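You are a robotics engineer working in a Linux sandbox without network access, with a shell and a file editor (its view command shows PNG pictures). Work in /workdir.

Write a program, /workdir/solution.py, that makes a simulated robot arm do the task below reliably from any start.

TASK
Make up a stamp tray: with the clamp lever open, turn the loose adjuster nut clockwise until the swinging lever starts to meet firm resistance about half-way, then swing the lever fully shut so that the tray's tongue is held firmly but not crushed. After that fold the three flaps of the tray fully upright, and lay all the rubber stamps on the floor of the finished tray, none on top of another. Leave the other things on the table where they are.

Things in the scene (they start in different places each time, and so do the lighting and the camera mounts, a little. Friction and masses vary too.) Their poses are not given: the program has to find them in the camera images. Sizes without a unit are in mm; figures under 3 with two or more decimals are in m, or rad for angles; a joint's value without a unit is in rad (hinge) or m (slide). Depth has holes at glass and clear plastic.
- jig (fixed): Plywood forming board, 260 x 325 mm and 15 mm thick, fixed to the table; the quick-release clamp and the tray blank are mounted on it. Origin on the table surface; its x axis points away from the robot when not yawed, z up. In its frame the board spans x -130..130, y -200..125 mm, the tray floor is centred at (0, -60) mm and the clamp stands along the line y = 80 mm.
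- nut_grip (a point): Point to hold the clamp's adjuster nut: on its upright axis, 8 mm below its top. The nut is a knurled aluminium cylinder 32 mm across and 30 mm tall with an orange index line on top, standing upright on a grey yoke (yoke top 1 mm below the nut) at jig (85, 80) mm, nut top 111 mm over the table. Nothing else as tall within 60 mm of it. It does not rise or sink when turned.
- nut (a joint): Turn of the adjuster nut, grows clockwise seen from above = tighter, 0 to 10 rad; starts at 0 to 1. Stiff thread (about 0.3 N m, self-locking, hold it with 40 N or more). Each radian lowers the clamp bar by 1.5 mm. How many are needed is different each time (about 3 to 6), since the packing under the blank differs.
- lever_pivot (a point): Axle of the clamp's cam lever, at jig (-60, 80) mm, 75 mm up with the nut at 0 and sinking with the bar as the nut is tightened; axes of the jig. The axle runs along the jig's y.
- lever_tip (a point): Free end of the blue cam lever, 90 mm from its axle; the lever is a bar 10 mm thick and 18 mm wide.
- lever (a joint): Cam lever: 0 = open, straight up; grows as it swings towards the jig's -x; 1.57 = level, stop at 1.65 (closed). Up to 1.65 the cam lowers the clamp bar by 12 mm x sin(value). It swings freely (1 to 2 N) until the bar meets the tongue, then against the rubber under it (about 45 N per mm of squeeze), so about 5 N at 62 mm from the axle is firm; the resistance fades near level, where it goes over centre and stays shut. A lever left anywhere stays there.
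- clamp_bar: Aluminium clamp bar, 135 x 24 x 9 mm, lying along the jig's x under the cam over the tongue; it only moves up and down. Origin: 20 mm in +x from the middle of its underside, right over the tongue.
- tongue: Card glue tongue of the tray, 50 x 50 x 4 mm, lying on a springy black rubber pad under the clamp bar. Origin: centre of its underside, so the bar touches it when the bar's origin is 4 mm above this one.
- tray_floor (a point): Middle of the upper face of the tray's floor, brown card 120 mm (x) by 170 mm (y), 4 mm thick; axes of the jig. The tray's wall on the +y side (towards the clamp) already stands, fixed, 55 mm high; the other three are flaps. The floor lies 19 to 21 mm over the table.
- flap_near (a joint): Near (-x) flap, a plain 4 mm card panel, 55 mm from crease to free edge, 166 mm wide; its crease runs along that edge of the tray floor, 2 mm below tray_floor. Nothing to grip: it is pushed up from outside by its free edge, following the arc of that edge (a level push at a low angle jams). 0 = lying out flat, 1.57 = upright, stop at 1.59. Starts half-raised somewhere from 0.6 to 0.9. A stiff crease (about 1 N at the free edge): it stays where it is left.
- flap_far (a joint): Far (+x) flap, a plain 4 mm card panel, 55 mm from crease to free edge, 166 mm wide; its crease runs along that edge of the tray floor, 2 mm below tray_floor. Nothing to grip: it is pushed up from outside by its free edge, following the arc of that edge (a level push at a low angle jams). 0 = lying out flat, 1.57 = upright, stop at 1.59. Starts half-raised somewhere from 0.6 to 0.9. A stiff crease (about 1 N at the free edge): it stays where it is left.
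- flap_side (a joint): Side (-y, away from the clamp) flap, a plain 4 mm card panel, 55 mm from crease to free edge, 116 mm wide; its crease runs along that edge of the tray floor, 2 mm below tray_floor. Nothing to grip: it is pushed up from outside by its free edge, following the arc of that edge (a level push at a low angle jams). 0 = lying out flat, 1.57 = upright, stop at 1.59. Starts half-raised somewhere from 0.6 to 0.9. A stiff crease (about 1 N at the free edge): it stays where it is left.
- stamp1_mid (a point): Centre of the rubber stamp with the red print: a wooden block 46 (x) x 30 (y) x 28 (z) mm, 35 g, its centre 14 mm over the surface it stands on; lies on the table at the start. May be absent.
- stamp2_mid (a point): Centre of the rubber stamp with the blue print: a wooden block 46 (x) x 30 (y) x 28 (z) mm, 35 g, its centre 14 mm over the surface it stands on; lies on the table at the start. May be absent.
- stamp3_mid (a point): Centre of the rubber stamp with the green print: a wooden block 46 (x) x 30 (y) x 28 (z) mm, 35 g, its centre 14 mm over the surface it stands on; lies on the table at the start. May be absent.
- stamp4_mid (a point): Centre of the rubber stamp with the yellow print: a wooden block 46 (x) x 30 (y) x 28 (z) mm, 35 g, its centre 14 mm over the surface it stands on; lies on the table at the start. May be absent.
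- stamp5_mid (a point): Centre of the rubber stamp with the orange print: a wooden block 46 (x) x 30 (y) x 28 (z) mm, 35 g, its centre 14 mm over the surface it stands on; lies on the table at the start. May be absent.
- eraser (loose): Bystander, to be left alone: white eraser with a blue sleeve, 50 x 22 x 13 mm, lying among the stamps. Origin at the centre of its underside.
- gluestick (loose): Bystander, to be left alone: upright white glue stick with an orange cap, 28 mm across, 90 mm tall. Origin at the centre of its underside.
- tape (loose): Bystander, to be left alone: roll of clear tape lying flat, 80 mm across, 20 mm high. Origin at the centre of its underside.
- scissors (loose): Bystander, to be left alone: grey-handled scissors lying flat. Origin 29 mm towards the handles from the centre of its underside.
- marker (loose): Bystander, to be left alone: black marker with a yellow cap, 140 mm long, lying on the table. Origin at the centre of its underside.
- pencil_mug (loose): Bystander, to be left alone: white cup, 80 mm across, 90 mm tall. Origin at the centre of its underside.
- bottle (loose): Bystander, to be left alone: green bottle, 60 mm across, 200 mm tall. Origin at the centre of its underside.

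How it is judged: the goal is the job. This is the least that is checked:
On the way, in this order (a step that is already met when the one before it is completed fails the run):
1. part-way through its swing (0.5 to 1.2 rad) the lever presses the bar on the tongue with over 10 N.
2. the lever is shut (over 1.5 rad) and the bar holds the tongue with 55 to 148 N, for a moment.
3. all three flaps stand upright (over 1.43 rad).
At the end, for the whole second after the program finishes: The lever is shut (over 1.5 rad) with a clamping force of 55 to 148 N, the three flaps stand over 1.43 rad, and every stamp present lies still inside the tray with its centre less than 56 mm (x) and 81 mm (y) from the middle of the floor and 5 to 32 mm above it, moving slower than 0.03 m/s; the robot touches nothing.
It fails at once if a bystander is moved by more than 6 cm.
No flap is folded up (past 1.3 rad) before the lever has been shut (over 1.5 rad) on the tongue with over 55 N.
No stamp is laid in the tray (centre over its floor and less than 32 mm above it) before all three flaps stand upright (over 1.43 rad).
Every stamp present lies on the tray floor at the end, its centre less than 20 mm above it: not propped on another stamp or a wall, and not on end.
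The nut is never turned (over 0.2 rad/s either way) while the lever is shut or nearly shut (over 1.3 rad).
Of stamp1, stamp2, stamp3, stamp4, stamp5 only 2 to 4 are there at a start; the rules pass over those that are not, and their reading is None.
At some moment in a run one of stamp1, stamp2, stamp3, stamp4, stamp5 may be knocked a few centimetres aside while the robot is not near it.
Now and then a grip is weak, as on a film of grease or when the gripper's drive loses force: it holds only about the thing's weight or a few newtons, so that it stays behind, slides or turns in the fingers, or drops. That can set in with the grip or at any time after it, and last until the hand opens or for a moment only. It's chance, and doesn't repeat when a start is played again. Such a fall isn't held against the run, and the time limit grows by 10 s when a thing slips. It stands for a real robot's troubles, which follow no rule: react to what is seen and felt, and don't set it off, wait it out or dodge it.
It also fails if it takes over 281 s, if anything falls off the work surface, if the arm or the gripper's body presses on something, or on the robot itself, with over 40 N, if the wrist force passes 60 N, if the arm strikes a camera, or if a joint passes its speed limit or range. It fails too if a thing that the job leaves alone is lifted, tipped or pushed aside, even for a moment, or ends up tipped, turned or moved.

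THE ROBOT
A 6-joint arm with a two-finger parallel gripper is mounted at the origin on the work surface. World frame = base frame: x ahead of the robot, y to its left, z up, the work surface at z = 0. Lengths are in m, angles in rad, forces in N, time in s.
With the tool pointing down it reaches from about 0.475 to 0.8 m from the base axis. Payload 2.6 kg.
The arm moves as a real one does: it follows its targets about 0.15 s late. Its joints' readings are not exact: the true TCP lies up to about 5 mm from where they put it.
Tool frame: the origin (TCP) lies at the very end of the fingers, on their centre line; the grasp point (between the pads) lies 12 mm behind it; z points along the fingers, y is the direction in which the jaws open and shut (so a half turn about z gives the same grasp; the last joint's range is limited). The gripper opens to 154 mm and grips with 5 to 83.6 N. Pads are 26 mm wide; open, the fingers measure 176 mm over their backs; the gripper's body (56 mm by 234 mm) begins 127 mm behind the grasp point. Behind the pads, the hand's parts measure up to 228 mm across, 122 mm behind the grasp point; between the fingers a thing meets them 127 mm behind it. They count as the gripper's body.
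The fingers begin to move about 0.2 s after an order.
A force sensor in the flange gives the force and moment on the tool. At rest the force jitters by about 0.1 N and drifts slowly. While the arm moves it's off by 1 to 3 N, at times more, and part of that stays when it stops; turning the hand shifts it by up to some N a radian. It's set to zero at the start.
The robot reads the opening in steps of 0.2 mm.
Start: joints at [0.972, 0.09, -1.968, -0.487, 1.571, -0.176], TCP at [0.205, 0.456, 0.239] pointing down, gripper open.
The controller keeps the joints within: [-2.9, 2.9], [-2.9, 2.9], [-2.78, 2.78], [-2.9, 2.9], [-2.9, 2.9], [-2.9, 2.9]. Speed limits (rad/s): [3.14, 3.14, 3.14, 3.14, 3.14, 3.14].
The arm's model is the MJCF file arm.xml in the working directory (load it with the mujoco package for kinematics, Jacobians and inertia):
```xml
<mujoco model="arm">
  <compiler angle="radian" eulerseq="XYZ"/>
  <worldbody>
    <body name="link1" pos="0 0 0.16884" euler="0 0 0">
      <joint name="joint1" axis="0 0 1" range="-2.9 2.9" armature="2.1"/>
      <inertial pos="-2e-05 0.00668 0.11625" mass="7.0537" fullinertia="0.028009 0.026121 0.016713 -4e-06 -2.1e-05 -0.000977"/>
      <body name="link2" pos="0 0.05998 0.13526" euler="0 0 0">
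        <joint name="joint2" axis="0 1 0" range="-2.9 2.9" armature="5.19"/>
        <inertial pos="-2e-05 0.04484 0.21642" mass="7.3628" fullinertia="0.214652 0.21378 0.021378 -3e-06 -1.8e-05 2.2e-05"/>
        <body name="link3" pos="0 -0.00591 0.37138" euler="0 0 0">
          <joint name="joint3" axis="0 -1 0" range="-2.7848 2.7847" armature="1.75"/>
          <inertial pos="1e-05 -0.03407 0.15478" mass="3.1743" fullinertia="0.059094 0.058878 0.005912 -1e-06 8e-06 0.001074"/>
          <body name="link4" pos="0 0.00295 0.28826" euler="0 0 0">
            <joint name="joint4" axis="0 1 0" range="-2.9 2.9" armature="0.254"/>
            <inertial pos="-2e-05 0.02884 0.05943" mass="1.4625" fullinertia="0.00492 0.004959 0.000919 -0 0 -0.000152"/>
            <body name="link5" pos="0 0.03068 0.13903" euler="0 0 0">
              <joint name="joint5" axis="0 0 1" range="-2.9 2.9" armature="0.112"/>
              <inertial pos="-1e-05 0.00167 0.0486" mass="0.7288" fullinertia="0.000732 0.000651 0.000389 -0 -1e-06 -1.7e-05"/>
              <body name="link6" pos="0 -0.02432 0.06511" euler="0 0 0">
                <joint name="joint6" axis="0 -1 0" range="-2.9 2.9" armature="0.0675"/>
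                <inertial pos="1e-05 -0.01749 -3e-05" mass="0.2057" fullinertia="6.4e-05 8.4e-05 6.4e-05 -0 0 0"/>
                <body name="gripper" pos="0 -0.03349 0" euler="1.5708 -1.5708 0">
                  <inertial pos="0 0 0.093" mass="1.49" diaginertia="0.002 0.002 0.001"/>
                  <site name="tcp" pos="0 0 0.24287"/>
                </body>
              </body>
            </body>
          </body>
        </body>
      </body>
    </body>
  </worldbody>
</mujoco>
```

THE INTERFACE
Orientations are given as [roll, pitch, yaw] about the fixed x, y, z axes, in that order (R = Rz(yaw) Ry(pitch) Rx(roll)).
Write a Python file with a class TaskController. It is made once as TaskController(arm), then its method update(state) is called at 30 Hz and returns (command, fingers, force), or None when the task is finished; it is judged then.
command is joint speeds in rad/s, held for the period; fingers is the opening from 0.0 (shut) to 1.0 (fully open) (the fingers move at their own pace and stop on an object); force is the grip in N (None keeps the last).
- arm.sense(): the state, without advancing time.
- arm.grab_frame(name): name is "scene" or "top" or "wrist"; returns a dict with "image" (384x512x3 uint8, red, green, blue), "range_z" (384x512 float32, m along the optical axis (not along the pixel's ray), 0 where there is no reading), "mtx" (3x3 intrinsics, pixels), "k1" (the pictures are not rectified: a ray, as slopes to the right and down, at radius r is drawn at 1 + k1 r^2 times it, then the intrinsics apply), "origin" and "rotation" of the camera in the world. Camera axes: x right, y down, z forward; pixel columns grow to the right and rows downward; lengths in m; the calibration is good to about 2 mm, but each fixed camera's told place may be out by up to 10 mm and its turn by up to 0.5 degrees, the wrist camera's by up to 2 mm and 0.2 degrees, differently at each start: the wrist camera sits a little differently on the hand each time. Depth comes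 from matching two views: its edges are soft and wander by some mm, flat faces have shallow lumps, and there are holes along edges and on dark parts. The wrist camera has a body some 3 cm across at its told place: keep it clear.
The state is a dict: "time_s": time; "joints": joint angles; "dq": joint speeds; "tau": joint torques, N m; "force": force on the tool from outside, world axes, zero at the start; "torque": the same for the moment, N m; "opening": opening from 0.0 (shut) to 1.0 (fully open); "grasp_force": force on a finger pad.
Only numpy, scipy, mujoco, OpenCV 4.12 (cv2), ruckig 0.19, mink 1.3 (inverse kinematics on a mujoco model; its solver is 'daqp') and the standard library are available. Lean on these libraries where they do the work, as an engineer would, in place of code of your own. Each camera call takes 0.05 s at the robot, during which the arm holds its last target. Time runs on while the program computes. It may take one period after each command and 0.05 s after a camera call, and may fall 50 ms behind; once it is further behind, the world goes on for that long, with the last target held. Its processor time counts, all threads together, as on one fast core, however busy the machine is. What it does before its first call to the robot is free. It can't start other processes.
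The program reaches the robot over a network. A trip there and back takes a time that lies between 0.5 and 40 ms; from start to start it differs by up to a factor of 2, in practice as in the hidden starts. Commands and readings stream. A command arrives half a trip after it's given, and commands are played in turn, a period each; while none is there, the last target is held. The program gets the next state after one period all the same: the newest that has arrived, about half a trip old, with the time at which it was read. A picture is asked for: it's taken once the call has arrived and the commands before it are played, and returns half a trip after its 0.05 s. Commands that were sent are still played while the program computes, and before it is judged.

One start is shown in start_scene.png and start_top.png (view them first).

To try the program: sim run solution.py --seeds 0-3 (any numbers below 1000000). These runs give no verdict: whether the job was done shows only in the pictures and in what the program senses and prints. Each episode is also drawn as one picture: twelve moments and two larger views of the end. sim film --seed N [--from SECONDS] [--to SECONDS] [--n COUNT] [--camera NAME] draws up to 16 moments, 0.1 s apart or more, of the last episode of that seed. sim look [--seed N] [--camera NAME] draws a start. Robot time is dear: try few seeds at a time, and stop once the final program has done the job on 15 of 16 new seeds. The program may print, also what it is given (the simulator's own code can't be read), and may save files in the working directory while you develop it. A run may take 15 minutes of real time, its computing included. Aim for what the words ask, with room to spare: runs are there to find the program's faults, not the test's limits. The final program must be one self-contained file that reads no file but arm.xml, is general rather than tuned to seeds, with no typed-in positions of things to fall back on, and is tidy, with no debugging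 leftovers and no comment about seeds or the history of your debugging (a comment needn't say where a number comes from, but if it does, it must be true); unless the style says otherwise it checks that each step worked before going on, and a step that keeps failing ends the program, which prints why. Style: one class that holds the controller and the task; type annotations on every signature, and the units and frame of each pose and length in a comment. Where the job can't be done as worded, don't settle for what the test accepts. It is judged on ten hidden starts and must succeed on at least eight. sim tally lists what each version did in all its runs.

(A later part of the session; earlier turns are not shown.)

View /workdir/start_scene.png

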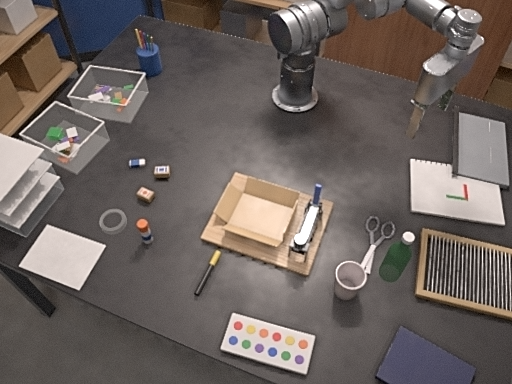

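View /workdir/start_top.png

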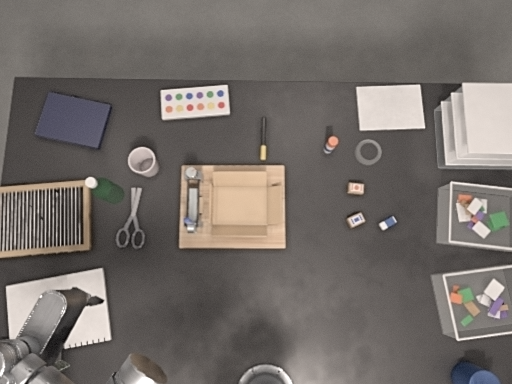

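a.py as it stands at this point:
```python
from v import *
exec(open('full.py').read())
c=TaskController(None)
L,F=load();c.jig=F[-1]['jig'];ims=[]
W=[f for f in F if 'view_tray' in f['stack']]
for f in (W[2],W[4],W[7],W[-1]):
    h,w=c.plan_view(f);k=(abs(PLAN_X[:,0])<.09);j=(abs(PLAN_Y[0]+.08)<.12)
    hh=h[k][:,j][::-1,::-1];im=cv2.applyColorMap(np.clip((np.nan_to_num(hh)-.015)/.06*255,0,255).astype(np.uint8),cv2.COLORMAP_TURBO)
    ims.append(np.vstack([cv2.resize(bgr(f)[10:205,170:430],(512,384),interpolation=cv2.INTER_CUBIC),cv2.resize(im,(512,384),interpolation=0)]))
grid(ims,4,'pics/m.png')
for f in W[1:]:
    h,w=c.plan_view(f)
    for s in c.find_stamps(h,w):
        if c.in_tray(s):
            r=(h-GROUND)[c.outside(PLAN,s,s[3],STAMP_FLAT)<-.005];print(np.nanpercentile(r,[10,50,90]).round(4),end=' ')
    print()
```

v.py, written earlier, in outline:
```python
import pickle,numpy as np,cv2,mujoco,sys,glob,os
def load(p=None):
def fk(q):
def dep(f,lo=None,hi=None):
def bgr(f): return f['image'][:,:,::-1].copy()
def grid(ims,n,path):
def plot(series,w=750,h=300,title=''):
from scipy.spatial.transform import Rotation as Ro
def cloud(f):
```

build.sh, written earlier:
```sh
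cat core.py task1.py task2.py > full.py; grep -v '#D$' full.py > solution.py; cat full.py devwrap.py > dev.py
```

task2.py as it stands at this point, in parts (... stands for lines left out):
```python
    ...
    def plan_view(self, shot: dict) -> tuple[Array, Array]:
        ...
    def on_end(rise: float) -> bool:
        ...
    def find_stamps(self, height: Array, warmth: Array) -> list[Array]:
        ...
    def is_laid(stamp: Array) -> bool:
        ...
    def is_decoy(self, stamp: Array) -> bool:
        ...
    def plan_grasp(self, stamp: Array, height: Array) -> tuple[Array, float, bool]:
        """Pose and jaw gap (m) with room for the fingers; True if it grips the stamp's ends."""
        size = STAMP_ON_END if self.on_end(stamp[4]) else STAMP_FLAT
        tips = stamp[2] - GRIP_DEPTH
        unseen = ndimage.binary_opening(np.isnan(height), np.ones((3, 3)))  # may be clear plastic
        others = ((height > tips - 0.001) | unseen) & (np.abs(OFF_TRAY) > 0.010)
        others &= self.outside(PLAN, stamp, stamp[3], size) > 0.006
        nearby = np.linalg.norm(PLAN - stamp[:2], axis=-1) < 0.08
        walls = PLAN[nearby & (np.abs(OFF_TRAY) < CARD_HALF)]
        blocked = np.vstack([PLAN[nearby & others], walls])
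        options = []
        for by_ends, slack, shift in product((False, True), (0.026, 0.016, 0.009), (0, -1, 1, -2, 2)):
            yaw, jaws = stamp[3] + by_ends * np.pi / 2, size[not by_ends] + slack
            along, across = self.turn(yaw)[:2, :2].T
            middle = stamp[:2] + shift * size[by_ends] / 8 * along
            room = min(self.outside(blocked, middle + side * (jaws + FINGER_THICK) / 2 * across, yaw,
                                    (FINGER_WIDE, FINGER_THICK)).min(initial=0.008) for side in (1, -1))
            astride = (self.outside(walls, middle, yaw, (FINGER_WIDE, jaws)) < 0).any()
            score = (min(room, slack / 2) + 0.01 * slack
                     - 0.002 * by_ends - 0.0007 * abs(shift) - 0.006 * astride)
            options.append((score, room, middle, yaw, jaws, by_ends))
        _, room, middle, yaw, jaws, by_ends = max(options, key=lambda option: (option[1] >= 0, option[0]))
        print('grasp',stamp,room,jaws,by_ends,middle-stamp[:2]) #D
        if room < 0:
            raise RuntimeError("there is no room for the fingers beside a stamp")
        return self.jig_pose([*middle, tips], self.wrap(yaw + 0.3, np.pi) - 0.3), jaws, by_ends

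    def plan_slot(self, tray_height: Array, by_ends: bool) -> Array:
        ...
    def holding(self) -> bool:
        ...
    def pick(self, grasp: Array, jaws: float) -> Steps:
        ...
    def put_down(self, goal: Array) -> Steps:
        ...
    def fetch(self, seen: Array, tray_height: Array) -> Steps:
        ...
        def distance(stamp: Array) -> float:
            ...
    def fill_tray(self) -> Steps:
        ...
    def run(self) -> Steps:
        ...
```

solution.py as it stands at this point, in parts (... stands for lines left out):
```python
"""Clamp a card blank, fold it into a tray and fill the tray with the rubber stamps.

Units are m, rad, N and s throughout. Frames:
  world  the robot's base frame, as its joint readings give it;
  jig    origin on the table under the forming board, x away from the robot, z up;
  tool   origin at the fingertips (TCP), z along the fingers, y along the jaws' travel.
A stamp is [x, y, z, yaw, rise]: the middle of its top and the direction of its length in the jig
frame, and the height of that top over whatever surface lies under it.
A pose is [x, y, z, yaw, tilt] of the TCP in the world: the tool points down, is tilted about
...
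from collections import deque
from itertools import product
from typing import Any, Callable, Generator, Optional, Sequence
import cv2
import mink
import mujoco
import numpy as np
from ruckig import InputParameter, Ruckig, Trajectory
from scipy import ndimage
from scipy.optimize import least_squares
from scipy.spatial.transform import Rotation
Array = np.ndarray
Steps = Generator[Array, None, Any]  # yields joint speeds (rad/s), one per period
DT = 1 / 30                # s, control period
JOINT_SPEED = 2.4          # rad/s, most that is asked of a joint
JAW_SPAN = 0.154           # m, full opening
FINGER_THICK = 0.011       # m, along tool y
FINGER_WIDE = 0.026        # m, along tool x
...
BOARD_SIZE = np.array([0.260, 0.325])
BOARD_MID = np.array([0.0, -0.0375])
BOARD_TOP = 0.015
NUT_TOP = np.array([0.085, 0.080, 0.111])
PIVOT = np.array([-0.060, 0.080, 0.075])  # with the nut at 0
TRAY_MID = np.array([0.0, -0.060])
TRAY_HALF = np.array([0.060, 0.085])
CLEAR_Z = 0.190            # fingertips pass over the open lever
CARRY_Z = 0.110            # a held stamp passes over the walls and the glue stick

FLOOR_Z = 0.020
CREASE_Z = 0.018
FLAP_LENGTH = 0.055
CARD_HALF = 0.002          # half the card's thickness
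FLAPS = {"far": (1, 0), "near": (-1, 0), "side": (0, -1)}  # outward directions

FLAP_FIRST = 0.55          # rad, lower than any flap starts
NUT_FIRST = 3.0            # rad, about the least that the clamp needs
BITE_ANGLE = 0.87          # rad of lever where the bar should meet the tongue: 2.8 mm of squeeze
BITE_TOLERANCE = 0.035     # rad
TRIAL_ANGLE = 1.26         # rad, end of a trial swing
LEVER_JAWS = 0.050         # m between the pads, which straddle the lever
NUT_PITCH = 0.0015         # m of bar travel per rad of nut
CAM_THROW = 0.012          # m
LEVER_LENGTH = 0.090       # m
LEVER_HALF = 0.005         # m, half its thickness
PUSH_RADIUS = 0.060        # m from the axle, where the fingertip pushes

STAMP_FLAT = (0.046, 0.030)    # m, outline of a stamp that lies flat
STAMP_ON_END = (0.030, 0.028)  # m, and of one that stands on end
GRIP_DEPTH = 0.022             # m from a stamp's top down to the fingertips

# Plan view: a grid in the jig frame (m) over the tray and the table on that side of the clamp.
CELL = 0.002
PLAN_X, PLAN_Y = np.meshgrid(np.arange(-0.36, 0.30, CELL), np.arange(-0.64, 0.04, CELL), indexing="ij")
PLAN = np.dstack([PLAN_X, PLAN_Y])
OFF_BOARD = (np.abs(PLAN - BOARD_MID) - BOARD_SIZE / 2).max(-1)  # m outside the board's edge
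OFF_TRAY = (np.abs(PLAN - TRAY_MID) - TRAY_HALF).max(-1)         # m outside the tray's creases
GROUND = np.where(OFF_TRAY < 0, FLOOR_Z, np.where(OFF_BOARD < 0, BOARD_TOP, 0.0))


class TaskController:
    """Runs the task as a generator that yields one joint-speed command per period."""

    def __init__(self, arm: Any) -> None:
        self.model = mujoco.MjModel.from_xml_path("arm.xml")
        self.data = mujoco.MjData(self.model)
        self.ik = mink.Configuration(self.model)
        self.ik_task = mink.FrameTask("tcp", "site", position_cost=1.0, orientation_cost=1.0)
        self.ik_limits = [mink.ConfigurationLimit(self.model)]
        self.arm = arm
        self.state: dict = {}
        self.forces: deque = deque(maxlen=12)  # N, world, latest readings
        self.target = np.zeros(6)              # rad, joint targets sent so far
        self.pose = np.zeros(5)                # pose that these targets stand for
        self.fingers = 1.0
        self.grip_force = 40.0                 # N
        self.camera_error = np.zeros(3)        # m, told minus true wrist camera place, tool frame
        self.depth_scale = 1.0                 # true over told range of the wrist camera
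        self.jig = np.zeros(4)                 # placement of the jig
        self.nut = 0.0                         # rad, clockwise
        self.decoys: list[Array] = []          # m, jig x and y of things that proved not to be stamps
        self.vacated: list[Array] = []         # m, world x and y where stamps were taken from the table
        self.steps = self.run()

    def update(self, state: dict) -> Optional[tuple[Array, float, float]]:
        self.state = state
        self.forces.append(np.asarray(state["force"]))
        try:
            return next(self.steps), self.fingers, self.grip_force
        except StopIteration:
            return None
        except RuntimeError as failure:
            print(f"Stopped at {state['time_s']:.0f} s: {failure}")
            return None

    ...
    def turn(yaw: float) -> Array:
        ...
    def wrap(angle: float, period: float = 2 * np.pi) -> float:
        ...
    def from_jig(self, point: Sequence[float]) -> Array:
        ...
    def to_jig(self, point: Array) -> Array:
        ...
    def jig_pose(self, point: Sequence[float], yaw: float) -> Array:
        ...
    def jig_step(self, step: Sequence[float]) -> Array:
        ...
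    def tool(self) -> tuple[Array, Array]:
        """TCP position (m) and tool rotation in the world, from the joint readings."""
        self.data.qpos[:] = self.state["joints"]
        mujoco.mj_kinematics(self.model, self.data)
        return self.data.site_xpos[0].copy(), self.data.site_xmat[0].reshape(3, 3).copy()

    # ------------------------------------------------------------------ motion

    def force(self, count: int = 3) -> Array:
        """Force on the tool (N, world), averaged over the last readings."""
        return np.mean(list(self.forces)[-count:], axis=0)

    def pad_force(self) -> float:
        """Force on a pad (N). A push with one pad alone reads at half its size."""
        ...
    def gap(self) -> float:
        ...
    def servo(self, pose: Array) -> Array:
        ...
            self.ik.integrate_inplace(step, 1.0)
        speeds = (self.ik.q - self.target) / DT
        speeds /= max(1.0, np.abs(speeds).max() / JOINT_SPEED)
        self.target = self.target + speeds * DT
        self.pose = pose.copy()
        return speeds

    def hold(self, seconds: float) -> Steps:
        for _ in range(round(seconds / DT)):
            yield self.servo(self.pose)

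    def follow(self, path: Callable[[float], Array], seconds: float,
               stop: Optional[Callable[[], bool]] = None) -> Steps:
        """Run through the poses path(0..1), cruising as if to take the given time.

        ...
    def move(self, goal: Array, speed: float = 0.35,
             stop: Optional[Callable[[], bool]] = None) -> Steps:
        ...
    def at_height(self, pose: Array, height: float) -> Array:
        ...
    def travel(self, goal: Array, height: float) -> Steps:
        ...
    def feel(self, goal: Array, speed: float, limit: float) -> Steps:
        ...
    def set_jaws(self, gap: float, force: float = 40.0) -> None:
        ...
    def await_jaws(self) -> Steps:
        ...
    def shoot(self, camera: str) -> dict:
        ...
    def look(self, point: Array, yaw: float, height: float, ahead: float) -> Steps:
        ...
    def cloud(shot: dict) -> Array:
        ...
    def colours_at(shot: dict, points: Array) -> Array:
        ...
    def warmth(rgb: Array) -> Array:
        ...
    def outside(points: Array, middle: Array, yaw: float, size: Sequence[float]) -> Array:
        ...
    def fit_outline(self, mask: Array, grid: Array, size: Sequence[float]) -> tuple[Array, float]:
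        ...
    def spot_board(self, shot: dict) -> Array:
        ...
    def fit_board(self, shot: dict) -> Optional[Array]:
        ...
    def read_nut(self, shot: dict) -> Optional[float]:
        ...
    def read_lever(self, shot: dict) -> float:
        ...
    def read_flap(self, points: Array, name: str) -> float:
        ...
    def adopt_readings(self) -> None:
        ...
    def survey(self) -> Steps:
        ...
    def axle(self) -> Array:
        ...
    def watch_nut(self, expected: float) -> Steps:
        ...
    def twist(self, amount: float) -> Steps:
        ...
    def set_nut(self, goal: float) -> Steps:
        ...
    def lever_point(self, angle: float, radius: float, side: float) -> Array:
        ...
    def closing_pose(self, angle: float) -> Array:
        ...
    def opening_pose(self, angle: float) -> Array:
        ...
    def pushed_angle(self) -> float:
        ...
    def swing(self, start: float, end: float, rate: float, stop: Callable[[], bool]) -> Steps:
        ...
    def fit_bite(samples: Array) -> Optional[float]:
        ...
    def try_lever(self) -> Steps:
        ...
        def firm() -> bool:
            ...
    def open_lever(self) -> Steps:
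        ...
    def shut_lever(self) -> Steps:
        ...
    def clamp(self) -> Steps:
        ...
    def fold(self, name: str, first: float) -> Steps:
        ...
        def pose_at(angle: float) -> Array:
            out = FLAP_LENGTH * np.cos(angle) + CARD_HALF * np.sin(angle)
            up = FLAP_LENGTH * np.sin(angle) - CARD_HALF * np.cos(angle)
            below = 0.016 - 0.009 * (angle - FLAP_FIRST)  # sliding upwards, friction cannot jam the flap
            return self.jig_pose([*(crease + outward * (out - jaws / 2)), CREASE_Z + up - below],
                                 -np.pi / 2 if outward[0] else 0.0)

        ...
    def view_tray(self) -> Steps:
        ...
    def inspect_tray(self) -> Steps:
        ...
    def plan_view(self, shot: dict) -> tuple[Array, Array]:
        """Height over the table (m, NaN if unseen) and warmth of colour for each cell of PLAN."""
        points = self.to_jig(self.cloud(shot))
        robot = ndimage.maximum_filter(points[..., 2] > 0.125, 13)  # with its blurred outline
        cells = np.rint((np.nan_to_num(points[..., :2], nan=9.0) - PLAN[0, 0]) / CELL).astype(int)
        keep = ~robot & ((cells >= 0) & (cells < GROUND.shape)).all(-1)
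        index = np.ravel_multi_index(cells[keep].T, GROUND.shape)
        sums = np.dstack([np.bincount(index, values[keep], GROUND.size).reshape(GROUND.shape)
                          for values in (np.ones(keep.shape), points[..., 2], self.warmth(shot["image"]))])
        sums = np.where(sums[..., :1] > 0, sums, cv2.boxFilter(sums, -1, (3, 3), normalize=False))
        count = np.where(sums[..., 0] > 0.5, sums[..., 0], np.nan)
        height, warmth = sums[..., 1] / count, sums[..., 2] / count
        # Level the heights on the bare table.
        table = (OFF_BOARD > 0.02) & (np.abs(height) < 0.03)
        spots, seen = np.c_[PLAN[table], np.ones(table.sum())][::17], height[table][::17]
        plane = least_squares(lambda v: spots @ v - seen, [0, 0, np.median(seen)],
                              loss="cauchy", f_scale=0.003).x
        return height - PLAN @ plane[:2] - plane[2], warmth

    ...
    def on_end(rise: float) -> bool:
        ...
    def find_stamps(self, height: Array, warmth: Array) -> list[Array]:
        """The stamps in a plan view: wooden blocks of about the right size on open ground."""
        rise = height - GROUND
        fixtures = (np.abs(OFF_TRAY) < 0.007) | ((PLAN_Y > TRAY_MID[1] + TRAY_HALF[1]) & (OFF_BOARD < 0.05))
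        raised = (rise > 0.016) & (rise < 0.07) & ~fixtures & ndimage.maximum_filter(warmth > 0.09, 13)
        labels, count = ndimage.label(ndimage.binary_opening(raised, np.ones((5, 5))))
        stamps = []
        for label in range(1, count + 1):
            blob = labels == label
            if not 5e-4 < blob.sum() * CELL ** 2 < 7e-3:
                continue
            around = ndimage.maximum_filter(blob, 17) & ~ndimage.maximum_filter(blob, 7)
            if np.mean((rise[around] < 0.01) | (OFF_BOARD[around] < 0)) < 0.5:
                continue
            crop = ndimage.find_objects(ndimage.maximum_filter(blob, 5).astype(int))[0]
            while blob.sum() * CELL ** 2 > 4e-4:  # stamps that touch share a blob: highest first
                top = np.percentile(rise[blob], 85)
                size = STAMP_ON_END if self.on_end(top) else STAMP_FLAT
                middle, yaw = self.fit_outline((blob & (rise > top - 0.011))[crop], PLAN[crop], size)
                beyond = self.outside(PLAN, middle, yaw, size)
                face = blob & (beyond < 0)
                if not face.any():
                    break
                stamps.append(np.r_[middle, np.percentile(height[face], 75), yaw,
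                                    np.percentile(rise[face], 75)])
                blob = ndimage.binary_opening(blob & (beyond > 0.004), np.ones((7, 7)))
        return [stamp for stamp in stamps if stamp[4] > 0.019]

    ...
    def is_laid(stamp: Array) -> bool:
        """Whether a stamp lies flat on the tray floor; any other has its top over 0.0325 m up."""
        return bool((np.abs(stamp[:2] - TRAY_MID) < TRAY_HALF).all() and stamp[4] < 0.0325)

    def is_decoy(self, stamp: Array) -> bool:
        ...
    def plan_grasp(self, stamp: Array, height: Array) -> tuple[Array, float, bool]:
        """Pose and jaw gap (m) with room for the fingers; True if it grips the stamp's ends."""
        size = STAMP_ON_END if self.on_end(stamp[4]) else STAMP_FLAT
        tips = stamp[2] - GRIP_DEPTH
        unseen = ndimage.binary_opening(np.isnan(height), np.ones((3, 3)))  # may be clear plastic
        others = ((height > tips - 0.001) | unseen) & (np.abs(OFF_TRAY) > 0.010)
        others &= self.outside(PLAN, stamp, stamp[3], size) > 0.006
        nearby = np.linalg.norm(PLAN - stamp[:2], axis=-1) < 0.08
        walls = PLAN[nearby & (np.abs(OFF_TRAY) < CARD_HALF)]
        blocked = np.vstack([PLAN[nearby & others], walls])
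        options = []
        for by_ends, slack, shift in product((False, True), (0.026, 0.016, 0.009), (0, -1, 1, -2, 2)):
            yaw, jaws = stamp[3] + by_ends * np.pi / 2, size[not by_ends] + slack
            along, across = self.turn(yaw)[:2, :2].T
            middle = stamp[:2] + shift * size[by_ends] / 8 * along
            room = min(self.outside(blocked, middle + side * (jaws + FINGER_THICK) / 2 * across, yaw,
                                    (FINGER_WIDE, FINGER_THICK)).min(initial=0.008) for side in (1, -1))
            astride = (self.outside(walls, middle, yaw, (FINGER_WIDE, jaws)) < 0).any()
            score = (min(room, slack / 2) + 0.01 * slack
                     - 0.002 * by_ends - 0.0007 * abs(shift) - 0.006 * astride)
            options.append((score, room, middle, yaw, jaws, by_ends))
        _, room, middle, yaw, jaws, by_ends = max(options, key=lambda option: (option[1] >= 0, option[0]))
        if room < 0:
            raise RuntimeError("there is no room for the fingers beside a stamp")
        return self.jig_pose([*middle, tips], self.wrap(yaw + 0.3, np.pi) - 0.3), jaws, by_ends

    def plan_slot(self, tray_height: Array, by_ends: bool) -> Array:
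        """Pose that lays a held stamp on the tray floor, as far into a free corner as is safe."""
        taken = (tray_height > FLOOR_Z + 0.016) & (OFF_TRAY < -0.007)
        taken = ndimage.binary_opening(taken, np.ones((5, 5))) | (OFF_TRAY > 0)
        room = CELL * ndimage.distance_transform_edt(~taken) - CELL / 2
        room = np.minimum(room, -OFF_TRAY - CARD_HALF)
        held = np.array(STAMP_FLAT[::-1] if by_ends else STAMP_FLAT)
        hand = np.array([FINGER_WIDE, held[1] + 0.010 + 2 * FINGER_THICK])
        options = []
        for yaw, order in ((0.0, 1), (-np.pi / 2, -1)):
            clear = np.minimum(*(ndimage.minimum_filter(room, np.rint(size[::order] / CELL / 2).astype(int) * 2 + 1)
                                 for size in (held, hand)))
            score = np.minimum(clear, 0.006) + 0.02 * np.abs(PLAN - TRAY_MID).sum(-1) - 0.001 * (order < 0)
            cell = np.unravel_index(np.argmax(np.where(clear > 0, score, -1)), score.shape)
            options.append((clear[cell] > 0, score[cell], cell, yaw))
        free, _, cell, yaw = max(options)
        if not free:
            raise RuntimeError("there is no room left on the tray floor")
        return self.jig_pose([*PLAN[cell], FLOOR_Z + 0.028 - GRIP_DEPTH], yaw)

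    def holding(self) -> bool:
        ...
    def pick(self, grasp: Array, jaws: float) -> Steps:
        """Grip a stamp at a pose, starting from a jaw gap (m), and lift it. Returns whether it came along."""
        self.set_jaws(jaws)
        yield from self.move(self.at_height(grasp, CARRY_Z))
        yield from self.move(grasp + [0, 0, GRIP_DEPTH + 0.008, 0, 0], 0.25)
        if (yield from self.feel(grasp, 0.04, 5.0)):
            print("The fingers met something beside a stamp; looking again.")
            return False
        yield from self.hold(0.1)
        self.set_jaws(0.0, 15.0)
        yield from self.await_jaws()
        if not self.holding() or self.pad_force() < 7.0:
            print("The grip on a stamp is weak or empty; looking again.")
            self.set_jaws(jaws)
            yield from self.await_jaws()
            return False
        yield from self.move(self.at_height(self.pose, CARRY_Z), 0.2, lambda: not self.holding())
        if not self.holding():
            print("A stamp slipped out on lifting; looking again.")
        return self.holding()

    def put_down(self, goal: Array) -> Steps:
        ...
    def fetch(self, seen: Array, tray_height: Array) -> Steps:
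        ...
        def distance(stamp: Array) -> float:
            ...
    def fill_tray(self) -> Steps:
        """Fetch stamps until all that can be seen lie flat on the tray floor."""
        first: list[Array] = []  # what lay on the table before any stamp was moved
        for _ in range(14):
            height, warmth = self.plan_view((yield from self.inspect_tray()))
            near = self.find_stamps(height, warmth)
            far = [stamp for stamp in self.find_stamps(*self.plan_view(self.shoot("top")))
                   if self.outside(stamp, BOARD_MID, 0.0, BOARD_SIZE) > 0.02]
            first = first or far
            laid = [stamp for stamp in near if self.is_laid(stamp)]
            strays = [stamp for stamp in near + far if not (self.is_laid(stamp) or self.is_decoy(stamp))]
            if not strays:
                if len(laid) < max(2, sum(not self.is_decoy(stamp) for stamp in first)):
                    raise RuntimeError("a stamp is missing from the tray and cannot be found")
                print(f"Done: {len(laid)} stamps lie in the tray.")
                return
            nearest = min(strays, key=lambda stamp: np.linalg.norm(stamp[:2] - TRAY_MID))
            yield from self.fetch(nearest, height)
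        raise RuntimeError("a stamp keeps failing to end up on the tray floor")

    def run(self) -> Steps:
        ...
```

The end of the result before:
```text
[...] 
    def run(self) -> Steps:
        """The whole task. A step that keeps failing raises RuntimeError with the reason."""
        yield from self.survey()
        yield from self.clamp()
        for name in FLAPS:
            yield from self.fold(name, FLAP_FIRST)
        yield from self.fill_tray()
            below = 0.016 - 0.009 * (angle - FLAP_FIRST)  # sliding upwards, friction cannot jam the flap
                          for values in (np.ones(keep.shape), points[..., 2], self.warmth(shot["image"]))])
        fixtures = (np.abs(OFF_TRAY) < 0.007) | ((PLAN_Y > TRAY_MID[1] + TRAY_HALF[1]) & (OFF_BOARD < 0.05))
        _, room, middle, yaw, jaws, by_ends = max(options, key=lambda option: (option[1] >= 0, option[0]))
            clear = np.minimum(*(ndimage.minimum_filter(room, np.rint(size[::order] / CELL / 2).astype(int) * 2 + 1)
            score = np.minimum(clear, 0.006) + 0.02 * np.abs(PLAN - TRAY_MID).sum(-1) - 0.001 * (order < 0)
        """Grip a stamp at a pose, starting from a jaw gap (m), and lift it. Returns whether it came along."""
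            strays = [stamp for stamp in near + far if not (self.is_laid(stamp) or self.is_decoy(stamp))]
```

```bash
cd /workdir; python - <<'E'
def sub(f,*pairs):
    s=open(f).read()
    for a,b in pairs:
        assert a in s,a
        s=s.replace(a,b)
    open(f,'w').write(s)
sub('core.py',
('PLAN_X, PLAN_Y = np.meshgrid(np.arange(-0.36, 0.30, CELL), np.arange(-0.64, 0.04, CELL), indexing="ij")\nPLAN = np.dstack([PLAN_X, PLAN_Y])','PLAN = np.dstack(np.mgrid[-0.36:0.30:CELL, -0.68:0.04:CELL])'),
("BOARD_TOP, 0.0))\n","BOARD_TOP, 0.0))  # m, height\nWALLS = np.abs(OFF_TRAY) < 0.007  # as wide as they look in depth\nCLAMP = (PLAN[..., 1] > TRAY_MID[1] + TRAY_HALF[1]) & (OFF_BOARD < 0.05)\n"),
("passes over the walls and the glue stick\n\n","passes over the walls and the glue stick\n"),
("Units are m, rad, N and s throughout. Frames:","Units are m, rad, N and s throughout, also for numbers written in place. Frames:"),
("# m, jig x and y of things that proved not to be stamps","# m, jig x, y of things that proved not to be stamps"),
("# m, world x and y where stamps were taken from the table","# m, world x, y where stamps lay on the table"),
("    def hold(self, seconds: float) -> Steps:\n",'    def hold(self, seconds: float) -> Steps:\n        """Stay at the present pose."""\n'),
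("float, float]]:\n",'float, float]]:\n        """Joint speeds (rad/s), finger opening (0..1) and grip force (N), or None at the end."""\n'),
("def force(self, count: int = 3)","def force(self, count: int)"))
sub('task1.py',
("            below = 0.016 - 0.009 * (angle - FLAP_FIRST)  # sliding upwards, friction cannot jam the flap\n","            # The pad rises faster than the edge, so that friction lifts it and cannot jam it.\n            below = 0.016 - 0.009 * (angle - FLAP_FIRST)\n"))
sub('task2.py',
('''        sums = np.dstack([np.bincount(index, values[keep], GROUND.size).reshape(GROUND.shape)
                          for values in (np.ones(keep.shape), points[..., 2], self.warmth(shot["image"]))])''','''        layers = (np.ones(keep.shape), points[..., 2], self.warmth(shot["image"]))
        sums = np.dstack([np.bincount(index, layer[keep], GROUND.size).reshape(GROUND.shape)
                          for layer in layers])'''),
('''        fixtures = (np.abs(OFF_TRAY) < 0.007) | ((PLAN_Y > TRAY_MID[1] + TRAY_HALF[1]) & (OFF_BOARD < 0.05))
        raised = (rise > 0.016) & (rise < 0.07) & ~fixtures & ndimage.maximum_filter(warmth > 0.09, 13)
''','''        wooden = ndimage.maximum_filter(warmth > 0.09, 13)  # spread over the paper label
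        raised = (rise > 0.016) & (rise < 0.07) & wooden & ~WALLS & ~CLAMP
'''),
("options.append((score, room, middle, yaw, jaws, by_ends))","options.append((room >= 0, score, middle, yaw, jaws, by_ends))"),
("_, room, middle, yaw, jaws, by_ends = max(options, key=lambda option: (option[1] >= 0, option[0]))","free, _, middle, yaw, jaws, by_ends = max(options, key=lambda option: option[:2])"),
("print('grasp',stamp,room,","print('grasp',stamp,"),("        if room < 0:","        if not free:"),
('''            clear = np.minimum(*(ndimage.minimum_filter(room, np.rint(size[::order] / CELL / 2).astype(int) * 2 + 1)
                                 for size in (held, hand)))
            score = np.minimum(clear, 0.006) + 0.02 * np.abs(PLAN - TRAY_MID).sum(-1) - 0.001 * (order < 0)
''','''            spans = np.rint(np.array([held, hand])[:, ::order] / CELL / 2).astype(int) * 2 + 1
            clear = np.minimum(*(ndimage.minimum_filter(room, span) for span in spans))
            score = (np.minimum(clear, 0.006) + 0.02 * np.abs(PLAN - TRAY_MID).sum(-1)
                     - 0.001 * (order < 0))
'''),
("Grip a stamp at a pose, starting from a jaw gap (m), and lift it. Returns whether it came along.","Grip a stamp at a pose, from a jaw gap (m), and lift it. Returns whether it came along."),
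("strays = [stamp for stamp in near + far if not (self.is_laid(stamp) or self.is_decoy(stamp))]","strays = [stamp for stamp in near + far\n                      if not self.is_laid(stamp) and not self.is_decoy(stamp)]"),
("Whether a stamp lies flat on the tray floor; any other has its top over 0.0325 m up.","Whether a stamp lies flat on the tray floor, going by the height of its top."))
E
sh build.sh; sed -n 305,600p solution.py; python - <<'E'
from v import *
for n in sorted(glob.glob('data/r*')):
    L,F=load(n);q=np.array([l['joints'] for l in L]);print(n,abs(q).max(0))
E
```

```bash
cd /workdir; sim run solution.py --seeds 100-103
```

```text
        best = (-np.inf, np.zeros(2), 0.0)
        for yaw in np.arange(-np.pi / 2, np.pi / 2, np.pi / 60):
            beyond = self.outside(offsets, np.zeros(2), yaw, size) / cell
            template = np.interp(beyond, [-1, 1, 2, 3], [1, -0.4, -0.4, 0])
            score = cv2.filter2D(mask.astype(float), -1, template, borderType=cv2.BORDER_CONSTANT)
            if score.max() > best[0]:
                best = (score.max(), grid[score > score.max() - 2].mean(0), yaw)
        return best[1:]

    def spot_board(self, shot: dict) -> Array:
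        """Rough placement of the jig: the wooden patch within reach that has the board's shape."""
        grid = np.dstack(np.mgrid[0.25:0.85:0.005, -0.5:0.5:0.005])
        rgb = self.colours_at(shot, np.dstack([grid, np.full(grid.shape[:2], BOARD_TOP)]))
        tint = rgb[..., 0] - rgb[..., 2]
        table, wood = np.percentile(tint[rgb.any(-1)], [40, 94])
        middle, yaw = self.fit_outline(tint > (table + wood) / 2, grid, BOARD_SIZE)
        return np.r_[middle - self.turn(yaw)[:2, :2] @ BOARD_MID, 0.0, yaw]

    def fit_board(self, shot: dict) -> Optional[Array]:
        """Placement of the jig from the board's edges in a wrist picture; None if they misfit."""
        jig = self.spot_board(shot)
        local = (self.cloud(shot)[::2, ::2].reshape(-1, 3) - jig[:3]) @ self.turn(jig[3])
        beyond = self.outside(local, BOARD_MID, 0.0, BOARD_SIZE)
        jig[2] = np.median(local[(beyond > 0.015) & (beyond < 0.06) & (local[:, 2] < 0.02), 2])
        along = np.linspace(-0.94, 0.94, 50)
        outward = np.array([[1, 0], [0, 1], [-1, 0], [0, -1]])
        normals = np.repeat(outward, len(along), axis=0)
        edges = BOARD_MID + BOARD_SIZE / 2 * (normals + np.tile(along, 4)[:, None] * normals[:, ::-1])
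        in_view = (normals[:, 1] >= 0) | (np.abs(edges[:, 0]) > 0.075)  # the side flap may overhang
        edges, normals = edges[in_view], normals[in_view]
        for window in (0.020, 0.012, 0.006):
            across = np.arange(-window, window, 0.0004)
            flat = edges[:, None] + across[:, None] * normals[:, None]
            grid = np.dstack([flat, np.full(flat.shape[:2], BOARD_TOP)])
            rgb = self.colours_at(shot, grid @ self.turn(jig[3]).T + jig[:3])
            profile = cv2.GaussianBlur(rgb[..., 0] - 0.6 * rgb[..., 2], (9, 1), 2)
            shift = across[np.argmin(np.gradient(profile, axis=1), axis=1)]
            swing = edges[:, 0] * normals[:, 1] - edges[:, 1] * normals[:, 0]
            design = np.c_[normals, swing, np.ones(len(edges))]
            fit = least_squares(lambda v: design @ v - shift, np.zeros(4), loss="cauchy", f_scale=5e-4)
            jig += np.r_[self.turn(jig[3])[:2, :2] @ fit.x[:2], 0.0, fit.x[2]]
        shares = [np.mean(np.abs(fit.fun[normals @ side > 0]) < 0.0015) for side in outward]
        return jig if min(shares) > 0.25 and abs(fit.x[3]) < 0.003 else None

    def read_nut(self, shot: dict) -> Optional[float]:
        """Direction of the nut's index line (rad, clockwise from jig x), or None if unseen."""
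        angles = np.linspace(-np.pi, np.pi, 180, endpoint=False)
        spokes = np.c_[np.cos(angles), -np.sin(angles), np.zeros_like(angles)]
        grid = NUT_TOP + np.linspace(0.006, 0.013, 8)[:, None, None] * spokes
        orange = self.warmth(self.colours_at(shot, self.from_jig(grid))).mean(0)
        orange -= np.median(orange)
        if orange.max() < 0.03:
            return None
        return float(np.angle(np.clip(orange - orange.max() / 2, 0, None) @ np.exp(1j * angles)))

    def read_lever(self, shot: dict) -> float:
        """Angle of the blue lever (rad) in a wrist picture."""
        arm = self.to_jig(self.cloud(shot))[self.warmth(shot["image"]) < -0.15] - self.axle()
        radius = np.hypot(arm[:, 0], arm[:, 2])
        arm = arm[(np.abs(arm[:, 1]) < 0.015) & (radius > 0.05) & (radius < LEVER_LENGTH + 0.01)]
        if len(arm) < 20:
            raise RuntimeError("the lever cannot be seen")
        return float(np.median(np.arctan2(-arm[:, 0], arm[:, 2])))

    def read_flap(self, points: Array, name: str) -> float:
        """Angle of a flap (rad) from points (m, jig frame) seen from above the tray."""
        outward = np.array(FLAPS[name])
        offset = points[..., :2] - TRAY_MID
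        out = offset @ outward - TRAY_HALF @ np.abs(outward)
        up = points[..., 2] - CREASE_Z
        face = (out > -0.008) & (up > 0.034) & (np.hypot(out, up) < FLAP_LENGTH)
        along, angle = offset[face] @ outward[::-1], np.arctan2(up[face], out[face] + CARD_HALF)
        # Strip by strip, so that a stamp dropped beside the flap is outvoted.
        strips = [angle[np.abs(along - middle) < 0.005] for middle in np.linspace(-0.04, 0.04, 9)]
        return float(np.median([np.median(strip) if len(strip) else 0.0 for strip in strips]))

    # ------------------------------------------------------------------ survey

    def adopt_readings(self) -> None:
        """Take the joint readings of the resting arm as its targets."""
        self.target = np.array(self.state["joints"], float)
        position, rotation = self.tool()
        self.pose = np.r_[position, np.arctan2(rotation[1, 0], rotation[0, 0]), 0.0]

    def survey(self) -> Steps:
        """Find the jig, and the wrist camera's errors with it."""
        self.jig = self.spot_board(self.shoot("top"))
        self.adopt_readings()
        yield from self.move(self.at_height(self.pose, 0.30))
        # Seen from opposite sides, the camera's sideways error changes sign.
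        middle, fits = self.from_jig([*BOARD_MID, 0.0]), []
        for side in (1, -1):
            for height, ahead in ((0.31, 0.01), (0.34, 0.04), (0.34, -0.02)):
                shot = yield from self.look(middle, self.jig[3] + side * np.pi / 2, height, ahead)
                fit = self.fit_board(shot)
                if fit is not None:
                    break
            else:
                raise RuntimeError("the board's edges cannot be made out")
            fits.append(fit)
        if np.abs(fits[0] - fits[1]).max() > 0.015:
            raise RuntimeError("the two views of the board disagree")
        self.jig = np.mean(fits, axis=0)
        self.camera_error[:2] = (self.tool()[1].T @ (fits[1] - self.jig)[:3])[:2]
        self.adopt_readings()  # the arm starts sagging below its targets, but has now caught up
        # Its error in range shows on touching the top of the nut.
        self.set_jaws(0.0)
        top = self.jig_pose(NUT_TOP, -np.pi / 2)
        yield from self.move(self.at_height(top, CLEAR_Z))
        yield from self.move(self.at_height(top, NUT_TOP[2] + 0.013), 0.2)
        if not (yield from self.feel(self.at_height(top, NUT_TOP[2] - 0.012), 0.01, 2.5)):
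            raise RuntimeError("the nut is not where the board puts it")
        error = self.to_jig(self.tool()[0])[2] - NUT_TOP[2]
        self.depth_scale = 1 - error / (shot["eye"][2] - self.jig[2])
        self.jig[2] += error
        yield from self.move(self.at_height(top, NUT_TOP[2] + 0.02), 0.2)

    # ------------------------------------------------------------------ clamp

    def axle(self) -> Array:
        """The lever's axle (m, jig frame)."""
        return PIVOT - [0, 0, NUT_PITCH * self.nut]

    def watch_nut(self, expected: float) -> Steps:
        """Update the nut's turn from its index line, to within pi of `expected` (rad)."""
        self.set_jaws(0.06)
        for height in (0.15, 0.18, 0.21):
            shot = yield from self.look(self.from_jig(NUT_TOP), self.pose[3], height, 0.015)
            angle = self.read_nut(shot)
            if angle is not None:
                self.nut = expected + self.wrap(angle - expected)
                return
        raise RuntimeError("the nut's index line cannot be seen")

    def twist(self, amount: float) -> Steps:
        """Grip the nut, turn the hand clockwise by amount (rad) and let go."""
        grip = self.jig_pose(NUT_TOP - [0, 0, 0.020], amount - np.pi / 2)
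        self.set_jaws(0.044)
        yield from self.move(self.at_height(grip, self.pose[2] - self.jig[2]))
        yield from self.move(self.at_height(grip, NUT_TOP[2] + 0.006), 0.2)
        if (yield from self.feel(grip, 0.05, 8.0)):
            raise RuntimeError("the fingers are blocked beside the nut")
        # Closing softly keeps the first pad that lands from jolting the wrist.
        for force in np.r_[np.full(14, 8.0), np.linspace(8.0, 55.0, 12), np.full(6, 55.0)]:
            self.set_jaws(0.0, force)
            yield self.servo(grip)
        yield from self.follow(lambda share: grip - [0, 0, 0, share * amount, 0], abs(amount) / 1.2,
                               lambda: np.linalg.norm(self.force(2)) > 30)
        yield from self.hold(0.3)
        self.set_jaws(0.06)
        yield from self.hold(0.45)
        yield from self.move(self.at_height(self.pose, NUT_TOP[2] + 0.015), 0.2)

    def set_nut(self, goal: float) -> Steps:
        """Bring the nut to a turn (rad), gripping again if it slips in the fingers."""
        if not 0.0 < goal < 9.5:
            raise RuntimeError("the nut's thread is too short for this blank")
        tolerance = 0.12 + 0.15 * abs(goal - self.nut)
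        for _ in range(5):
            amount = float(np.clip(goal - self.nut, -0.8, 3.3))
            yield from self.twist(amount)
            yield from self.watch_nut(self.nut + amount / 2)
            if abs(goal - self.nut) < tolerance:
                return
            print("The nut has not followed the hand; gripping again.")
        raise RuntimeError("the nut keeps slipping in the fingers")

    def lever_point(self, angle: float, radius: float, side: float) -> Array:
        """Point (m, jig frame) of the lever at an angle (rad): `radius` (m) from the axle and
        `side` (m) off its middle, towards the face that lies on top when it is shut."""
        sin, cos = np.sin(angle), np.cos(angle)
        return self.axle() + [side * cos - radius * sin, 0.0, radius * cos + side * sin]

    def closing_pose(self, angle: float) -> Array:
        """Pose in which the fingers straddle the lever and the far pad's edge pushes its back."""
        contact = self.lever_point(angle, PUSH_RADIUS, LEVER_HALF)
        return self.jig_pose(contact - [LEVER_JAWS / 2, 0, 0], -np.pi / 2)

    def opening_pose(self, angle: float) -> Array:
        """Pose in which the back of the shut fingers pushes the lever's tip.

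        The fingers rise faster than the tip, so that friction lifts it and cannot jam it.
        """
        contact = self.lever_point(angle, LEVER_LENGTH, -LEVER_HALF)
        return self.jig_pose(contact - [FINGER_THICK, 0, 0.007 + 0.012 * angle], -np.pi / 2)

    def pushed_angle(self) -> float:
        """Angle of the lever (rad) if it touches the pad that closes it."""
        x, _, z = self.to_jig(self.tool()[0]) + [self.gap() / 2, 0, 0] - self.axle()
        return float(np.arctan2(-x, z) + np.arcsin(LEVER_HALF / np.hypot(x, z)))

    def swing(self, start: float, end: float, rate: float, stop: Callable[[], bool]) -> Steps:
        """Push the lever from one angle to another (rad) at a rate (rad/s).

        Returns True if stop() ended the swing early.
        """
        pose_at = self.closing_pose if end > start else self.opening_pose
        return (yield from self.follow(
            lambda share: pose_at(start + share * (end - start)), abs(end - start) / rate, stop))

    @staticmethod
    def fit_bite(samples: Array) -> Optional[float]:
        """Lever angle (rad) where the rubber starts to resist, from (angle, pad force) rows."""
        angle, force = samples[samples[:, 0] > max(0.2, samples[-1, 0] - 0.3)].T
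        best, least, rise = None, np.inf, 0.0
        for bite in np.arange(angle[0] + 0.04, angle[-1] - 0.02, 0.002):
            squeeze = np.clip(np.sin(angle) - np.sin(bite), 0, None) * np.cos(angle)
            design = np.c_[np.ones_like(angle), angle, squeeze]
            weights = np.linalg.lstsq(design, force, rcond=None)[0]
            misfit = np.linalg.norm(design @ weights - force)
            if misfit < least:
                best, least, rise = float(bite), misfit, weights[2] * squeeze[-1]
        return best if rise > 0.55 else None

    def try_lever(self) -> Steps:
        """Swing the open lever until it resists firmly.

        Returns the angle (rad) where the resistance began, or None if there was none.
        """
        start = self.closing_pose(-0.15)
        self.set_jaws(LEVER_JAWS, 80.0)
        yield from self.travel(start, CLEAR_Z)
        yield from self.move(start, 0.15)
        samples: list[tuple[float, float]] = []

        def firm() -> bool:
            samples.append((self.pushed_angle(), self.pad_force()))
            free = [force for angle, force in samples if angle > 0.15]
            return samples[-1][1] > (np.median(free) + 1.2 if free else 4.0)

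        yield from self.swing(-0.15, TRIAL_ANGLE, 0.4, firm)
        for _ in range(9):
            yield self.servo(self.pose)
            firm()
        if samples[-1][0] < 0.3 or samples[-1][1] < 0.15:
            raise RuntimeError("the lever does not swing as it should")
        return self.fit_bite(np.array(samples))

    def open_lever(self) -> Steps:
        """Swing the lever back upright from the end of a trial swing."""
        angle = self.pushed_angle()
        beyond = self.opening_pose(angle) + self.jig_step([-0.008, 0, 0])
        over_tip = self.lever_point(angle, LEVER_LENGTH, LEVER_HALF)[2] + 0.015
        yield from self.move(self.at_height(self.pose, over_tip), 0.15)
        self.set_jaws(0.0)
        yield from self.move(self.at_height(beyond, over_tip), 0.1)
        if (yield from self.feel(beyond, 0.08, 10.0)):
            raise RuntimeError("the fingers are blocked beside the lever")
        yield from self.move(self.opening_pose(angle), 0.05)
        yield from self.swing(angle, 0.06, 0.8, lambda: np.linalg.norm(self.force(2)) > 30)
        yield from self.hold(0.2)
        yield from self.move(self.pose + self.jig_step([-0.015, 0, 0.005]), 0.15)
        yield from self.move(self.at_height(self.pose, CLEAR_Z), 0.25)
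        yield from self.hold(0.2)
        if self.read_lever(self.shoot("wrist")) > 0.35:
            raise RuntimeError("the lever did not open")

    def shut_lever(self) -> Steps:
        """Carry on from a trial swing, over centre and on to the stop."""
        yield from self.swing(self.pushed_angle(), 1.56, 0.4, lambda: self.pad_force() > 14.0)
        level = self.pad_force()
        yield from self.swing(1.56, 1.72, 0.12, lambda: self.pad_force() > level + 2.0)
        pushed = self.pushed_angle()
        yield from self.move(self.at_height(self.pose, 0.12), 0.2)
        yield from self.hold(0.2)
        if pushed < 1.57 or self.read_lever(self.shoot("wrist")) < 1.5:
            raise RuntimeError("the lever did not shut")

    def clamp(self) -> Steps:
        """Tighten the nut, trying the lever after each turn, until it bites at the right angle."""
        yield from self.watch_nut(0.5)
        goal = NUT_FIRST
        for _ in range(7):
            yield from self.set_nut(goal)
            bite = yield from self.try_lever()
            felt = "swings freely" if bite is None else f"bites at {bite:.2f} rad"
            print(f"Nut at {self.nut:.2f} rad: the lever {felt}.")
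            if bite is not None and abs(bite - BITE_ANGLE) < BITE_TOLERANCE:
                yield from self.shut_lever()
                return
            yield from self.open_lever()
            slack = CAM_THROW * (np.sin(TRIAL_ANGLE if bite is None else bite) - np.sin(BITE_ANGLE))
            goal = self.nut + slack / NUT_PITCH
        raise RuntimeError("the nut could not be set so that the lever bites half-way")

    # ------------------------------------------------------------------ flaps

    def fold(self, name: str, first: float) -> Steps:
        """Push a flap up to its stop with a pad that follows the arc of its free edge, starting
        at an angle (rad) under the flap's own."""
        outward, jaws = np.array(FLAPS[name]), 0.08
        crease = TRAY_MID + outward * TRAY_HALF

        def pose_at(angle: float) -> Array:
            out = FLAP_LENGTH * np.cos(angle) + CARD_HALF * np.sin(angle)
            up = FLAP_LENGTH * np.sin(angle) - CARD_HALF * np.cos(angle)
data/r351161.pkl [0.9719 0.8467 2.4616 1.4961 1.5735 2.0408]
data/r357246.pkl [0.9719 0.7807 2.3048 1.3436 1.5729 2.4059]
data/r362227.pkl [0.9719 0.9714 2.6015 1.6896 1.573  1.9011]
data/r367400.pkl [0.9719 0.7857 2.2985 1.339  1.5734 1.9773]
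data/r370306.pkl [0.972  0.6953 2.3748 1.154  1.5747 2.0445]
data/r370345.pkl [1.0231 0.8627 2.5359 1.4237 1.5722 1.7126]
data/r382870.pkl [0.9719 0.6655 2.4357 1.1196 1.5716 1.7382]
data/r389311.pkl [1.1123 0.7865 2.7025 1.9451 2.1786 2.3767]
data/r392798.pkl [0.9719 0.9663 2.417  1.3806 1.5814 1.8548]
data/r394557.pkl [0.9719 0.9648 2.3318 1.3473 1.573  1.9408]
```

```text
seed 100: ran (86.33 s, 0.28 s of it while the program computed)
  peaks (forces smoothed over 0.04 s; joint_speed as a share of its limit): {'wrist_N': 21.77, 'joint_speed': 0.61}
  printed:
    Nut at 3.08 rad: the lever bites at 0.85 rad.
    Done: 2 stamps lie in the tray.
seed 101: ran (86.67 s, 0.27 s of it while the program computed)
  peaks (forces smoothed over 0.04 s; joint_speed as a share of its limit): {'wrist_N': 27.63, 'joint_speed': 0.6}
  printed:
    Nut at 2.89 rad: the lever bites at 0.84 rad.
    Done: 2 stamps lie in the tray.
seed 102: ran (70.08 s, 0.32 s of it while the program computed)
  peaks (forces smoothed over 0.04 s; joint_speed as a share of its limit): {'wrist_N': 26.84, 'joint_speed': 0.61}
  printed:
    Nut at 2.93 rad: the lever bites at 0.84 rad.
    Stopped at 69 s: a stamp is missing from the tray and cannot be found
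seed 103: ran (136.85 s, 0.91 s of it while the program computed)
  peaks (forces smoothed over 0.04 s; joint_speed as a share of its limit): {'wrist_N': 24.61, 'joint_speed': 0.59}
  printed:
    Nut at 2.88 rad: the lever bites at 1.02 rad.
    Nut at 3.64 rad: the lever bites at 0.87 rad.
    Done: 4 stamps lie in the tray.
seed 100 drawn, picture: /workdir/pics/film_22_100.png
seed 101 drawn, picture: /workdir/pics/film_22_101.png
seed 102 drawn, picture: /workdir/pics/film_22_102.png
seed 103 drawn, picture: /workdir/pics/film_22_103.png
4 run
```

View /workdir/pics/film_22_102.png

```bash
cd /workdir; sim run dev.py --seeds 102 | tail -14
```

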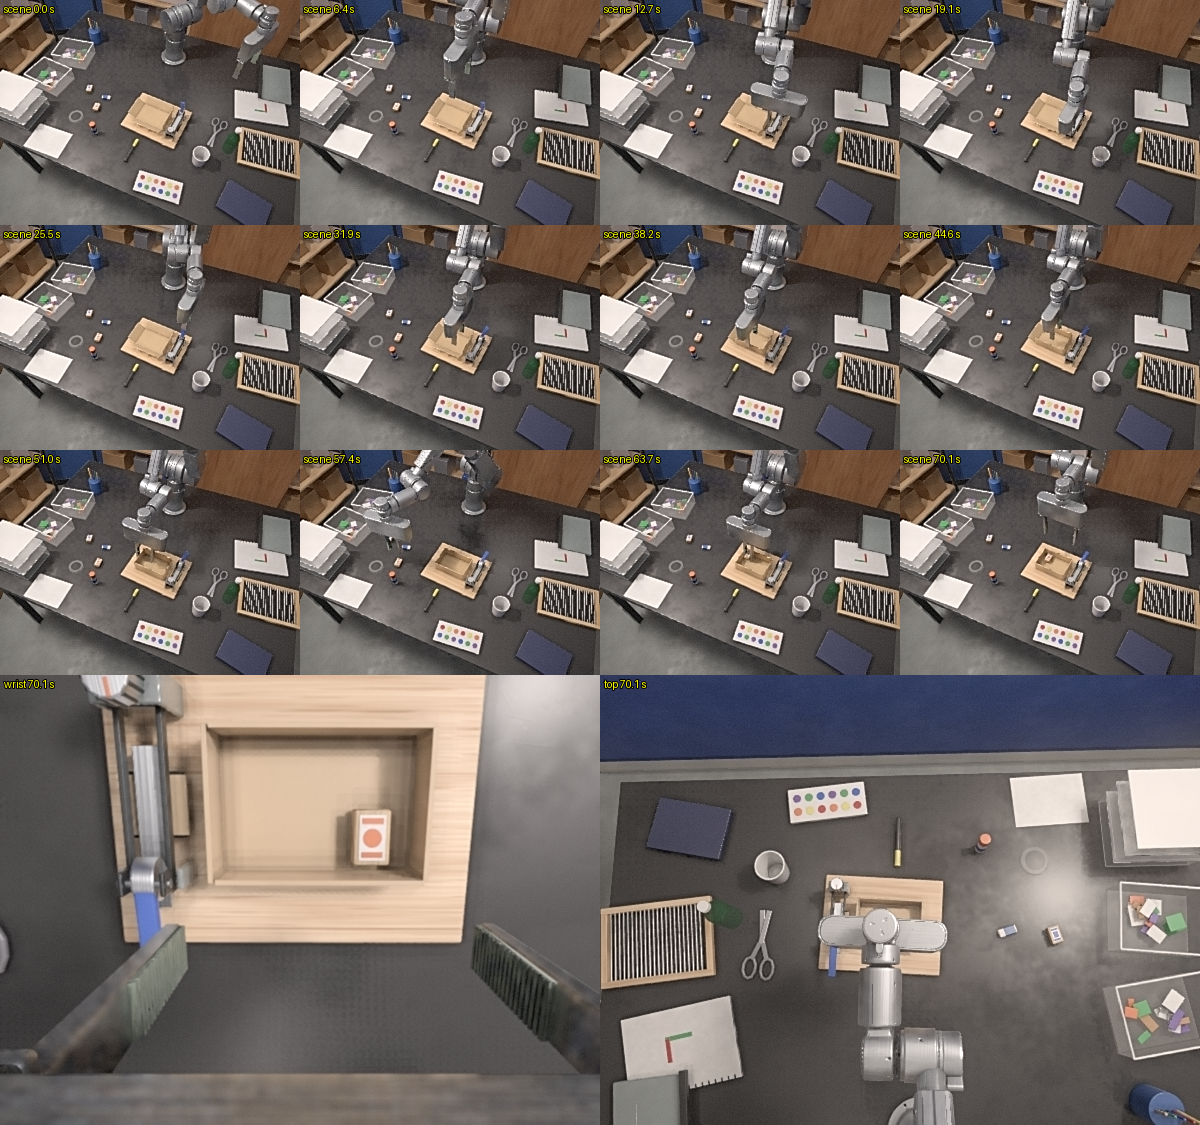

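```text
    shut 1.6312770132778274 6.298371814191341 1.6034525017469288
    far 0.0001514944700268736
    near 0.001513652797499515
    side -0.00010643499798086015
    flaps [1.5872 1.5711 1.6094] 54.7083
    laid [] strays 1
    grasp [ 0.12   -0.35    0.028   0.1047  0.028 ] 0.055999999999999994 False [0. 0.]
    grip 0.030438750648004147 14.593145549297333
    put [-0.0271 -0.1034  0.0275] 0.030438750648004147 14.628089368343353
    flaps [1.5829 1.5626 1.614 ] 68.7083
    laid [[-0.027, -0.104, 0.049, 0.052, 0.029]] strays 0
    Stopped at 69 s: a stamp is missing from the tray and cannot be found
seed 102 drawn, picture: /workdir/pics/film_23_102.png
1 run
```

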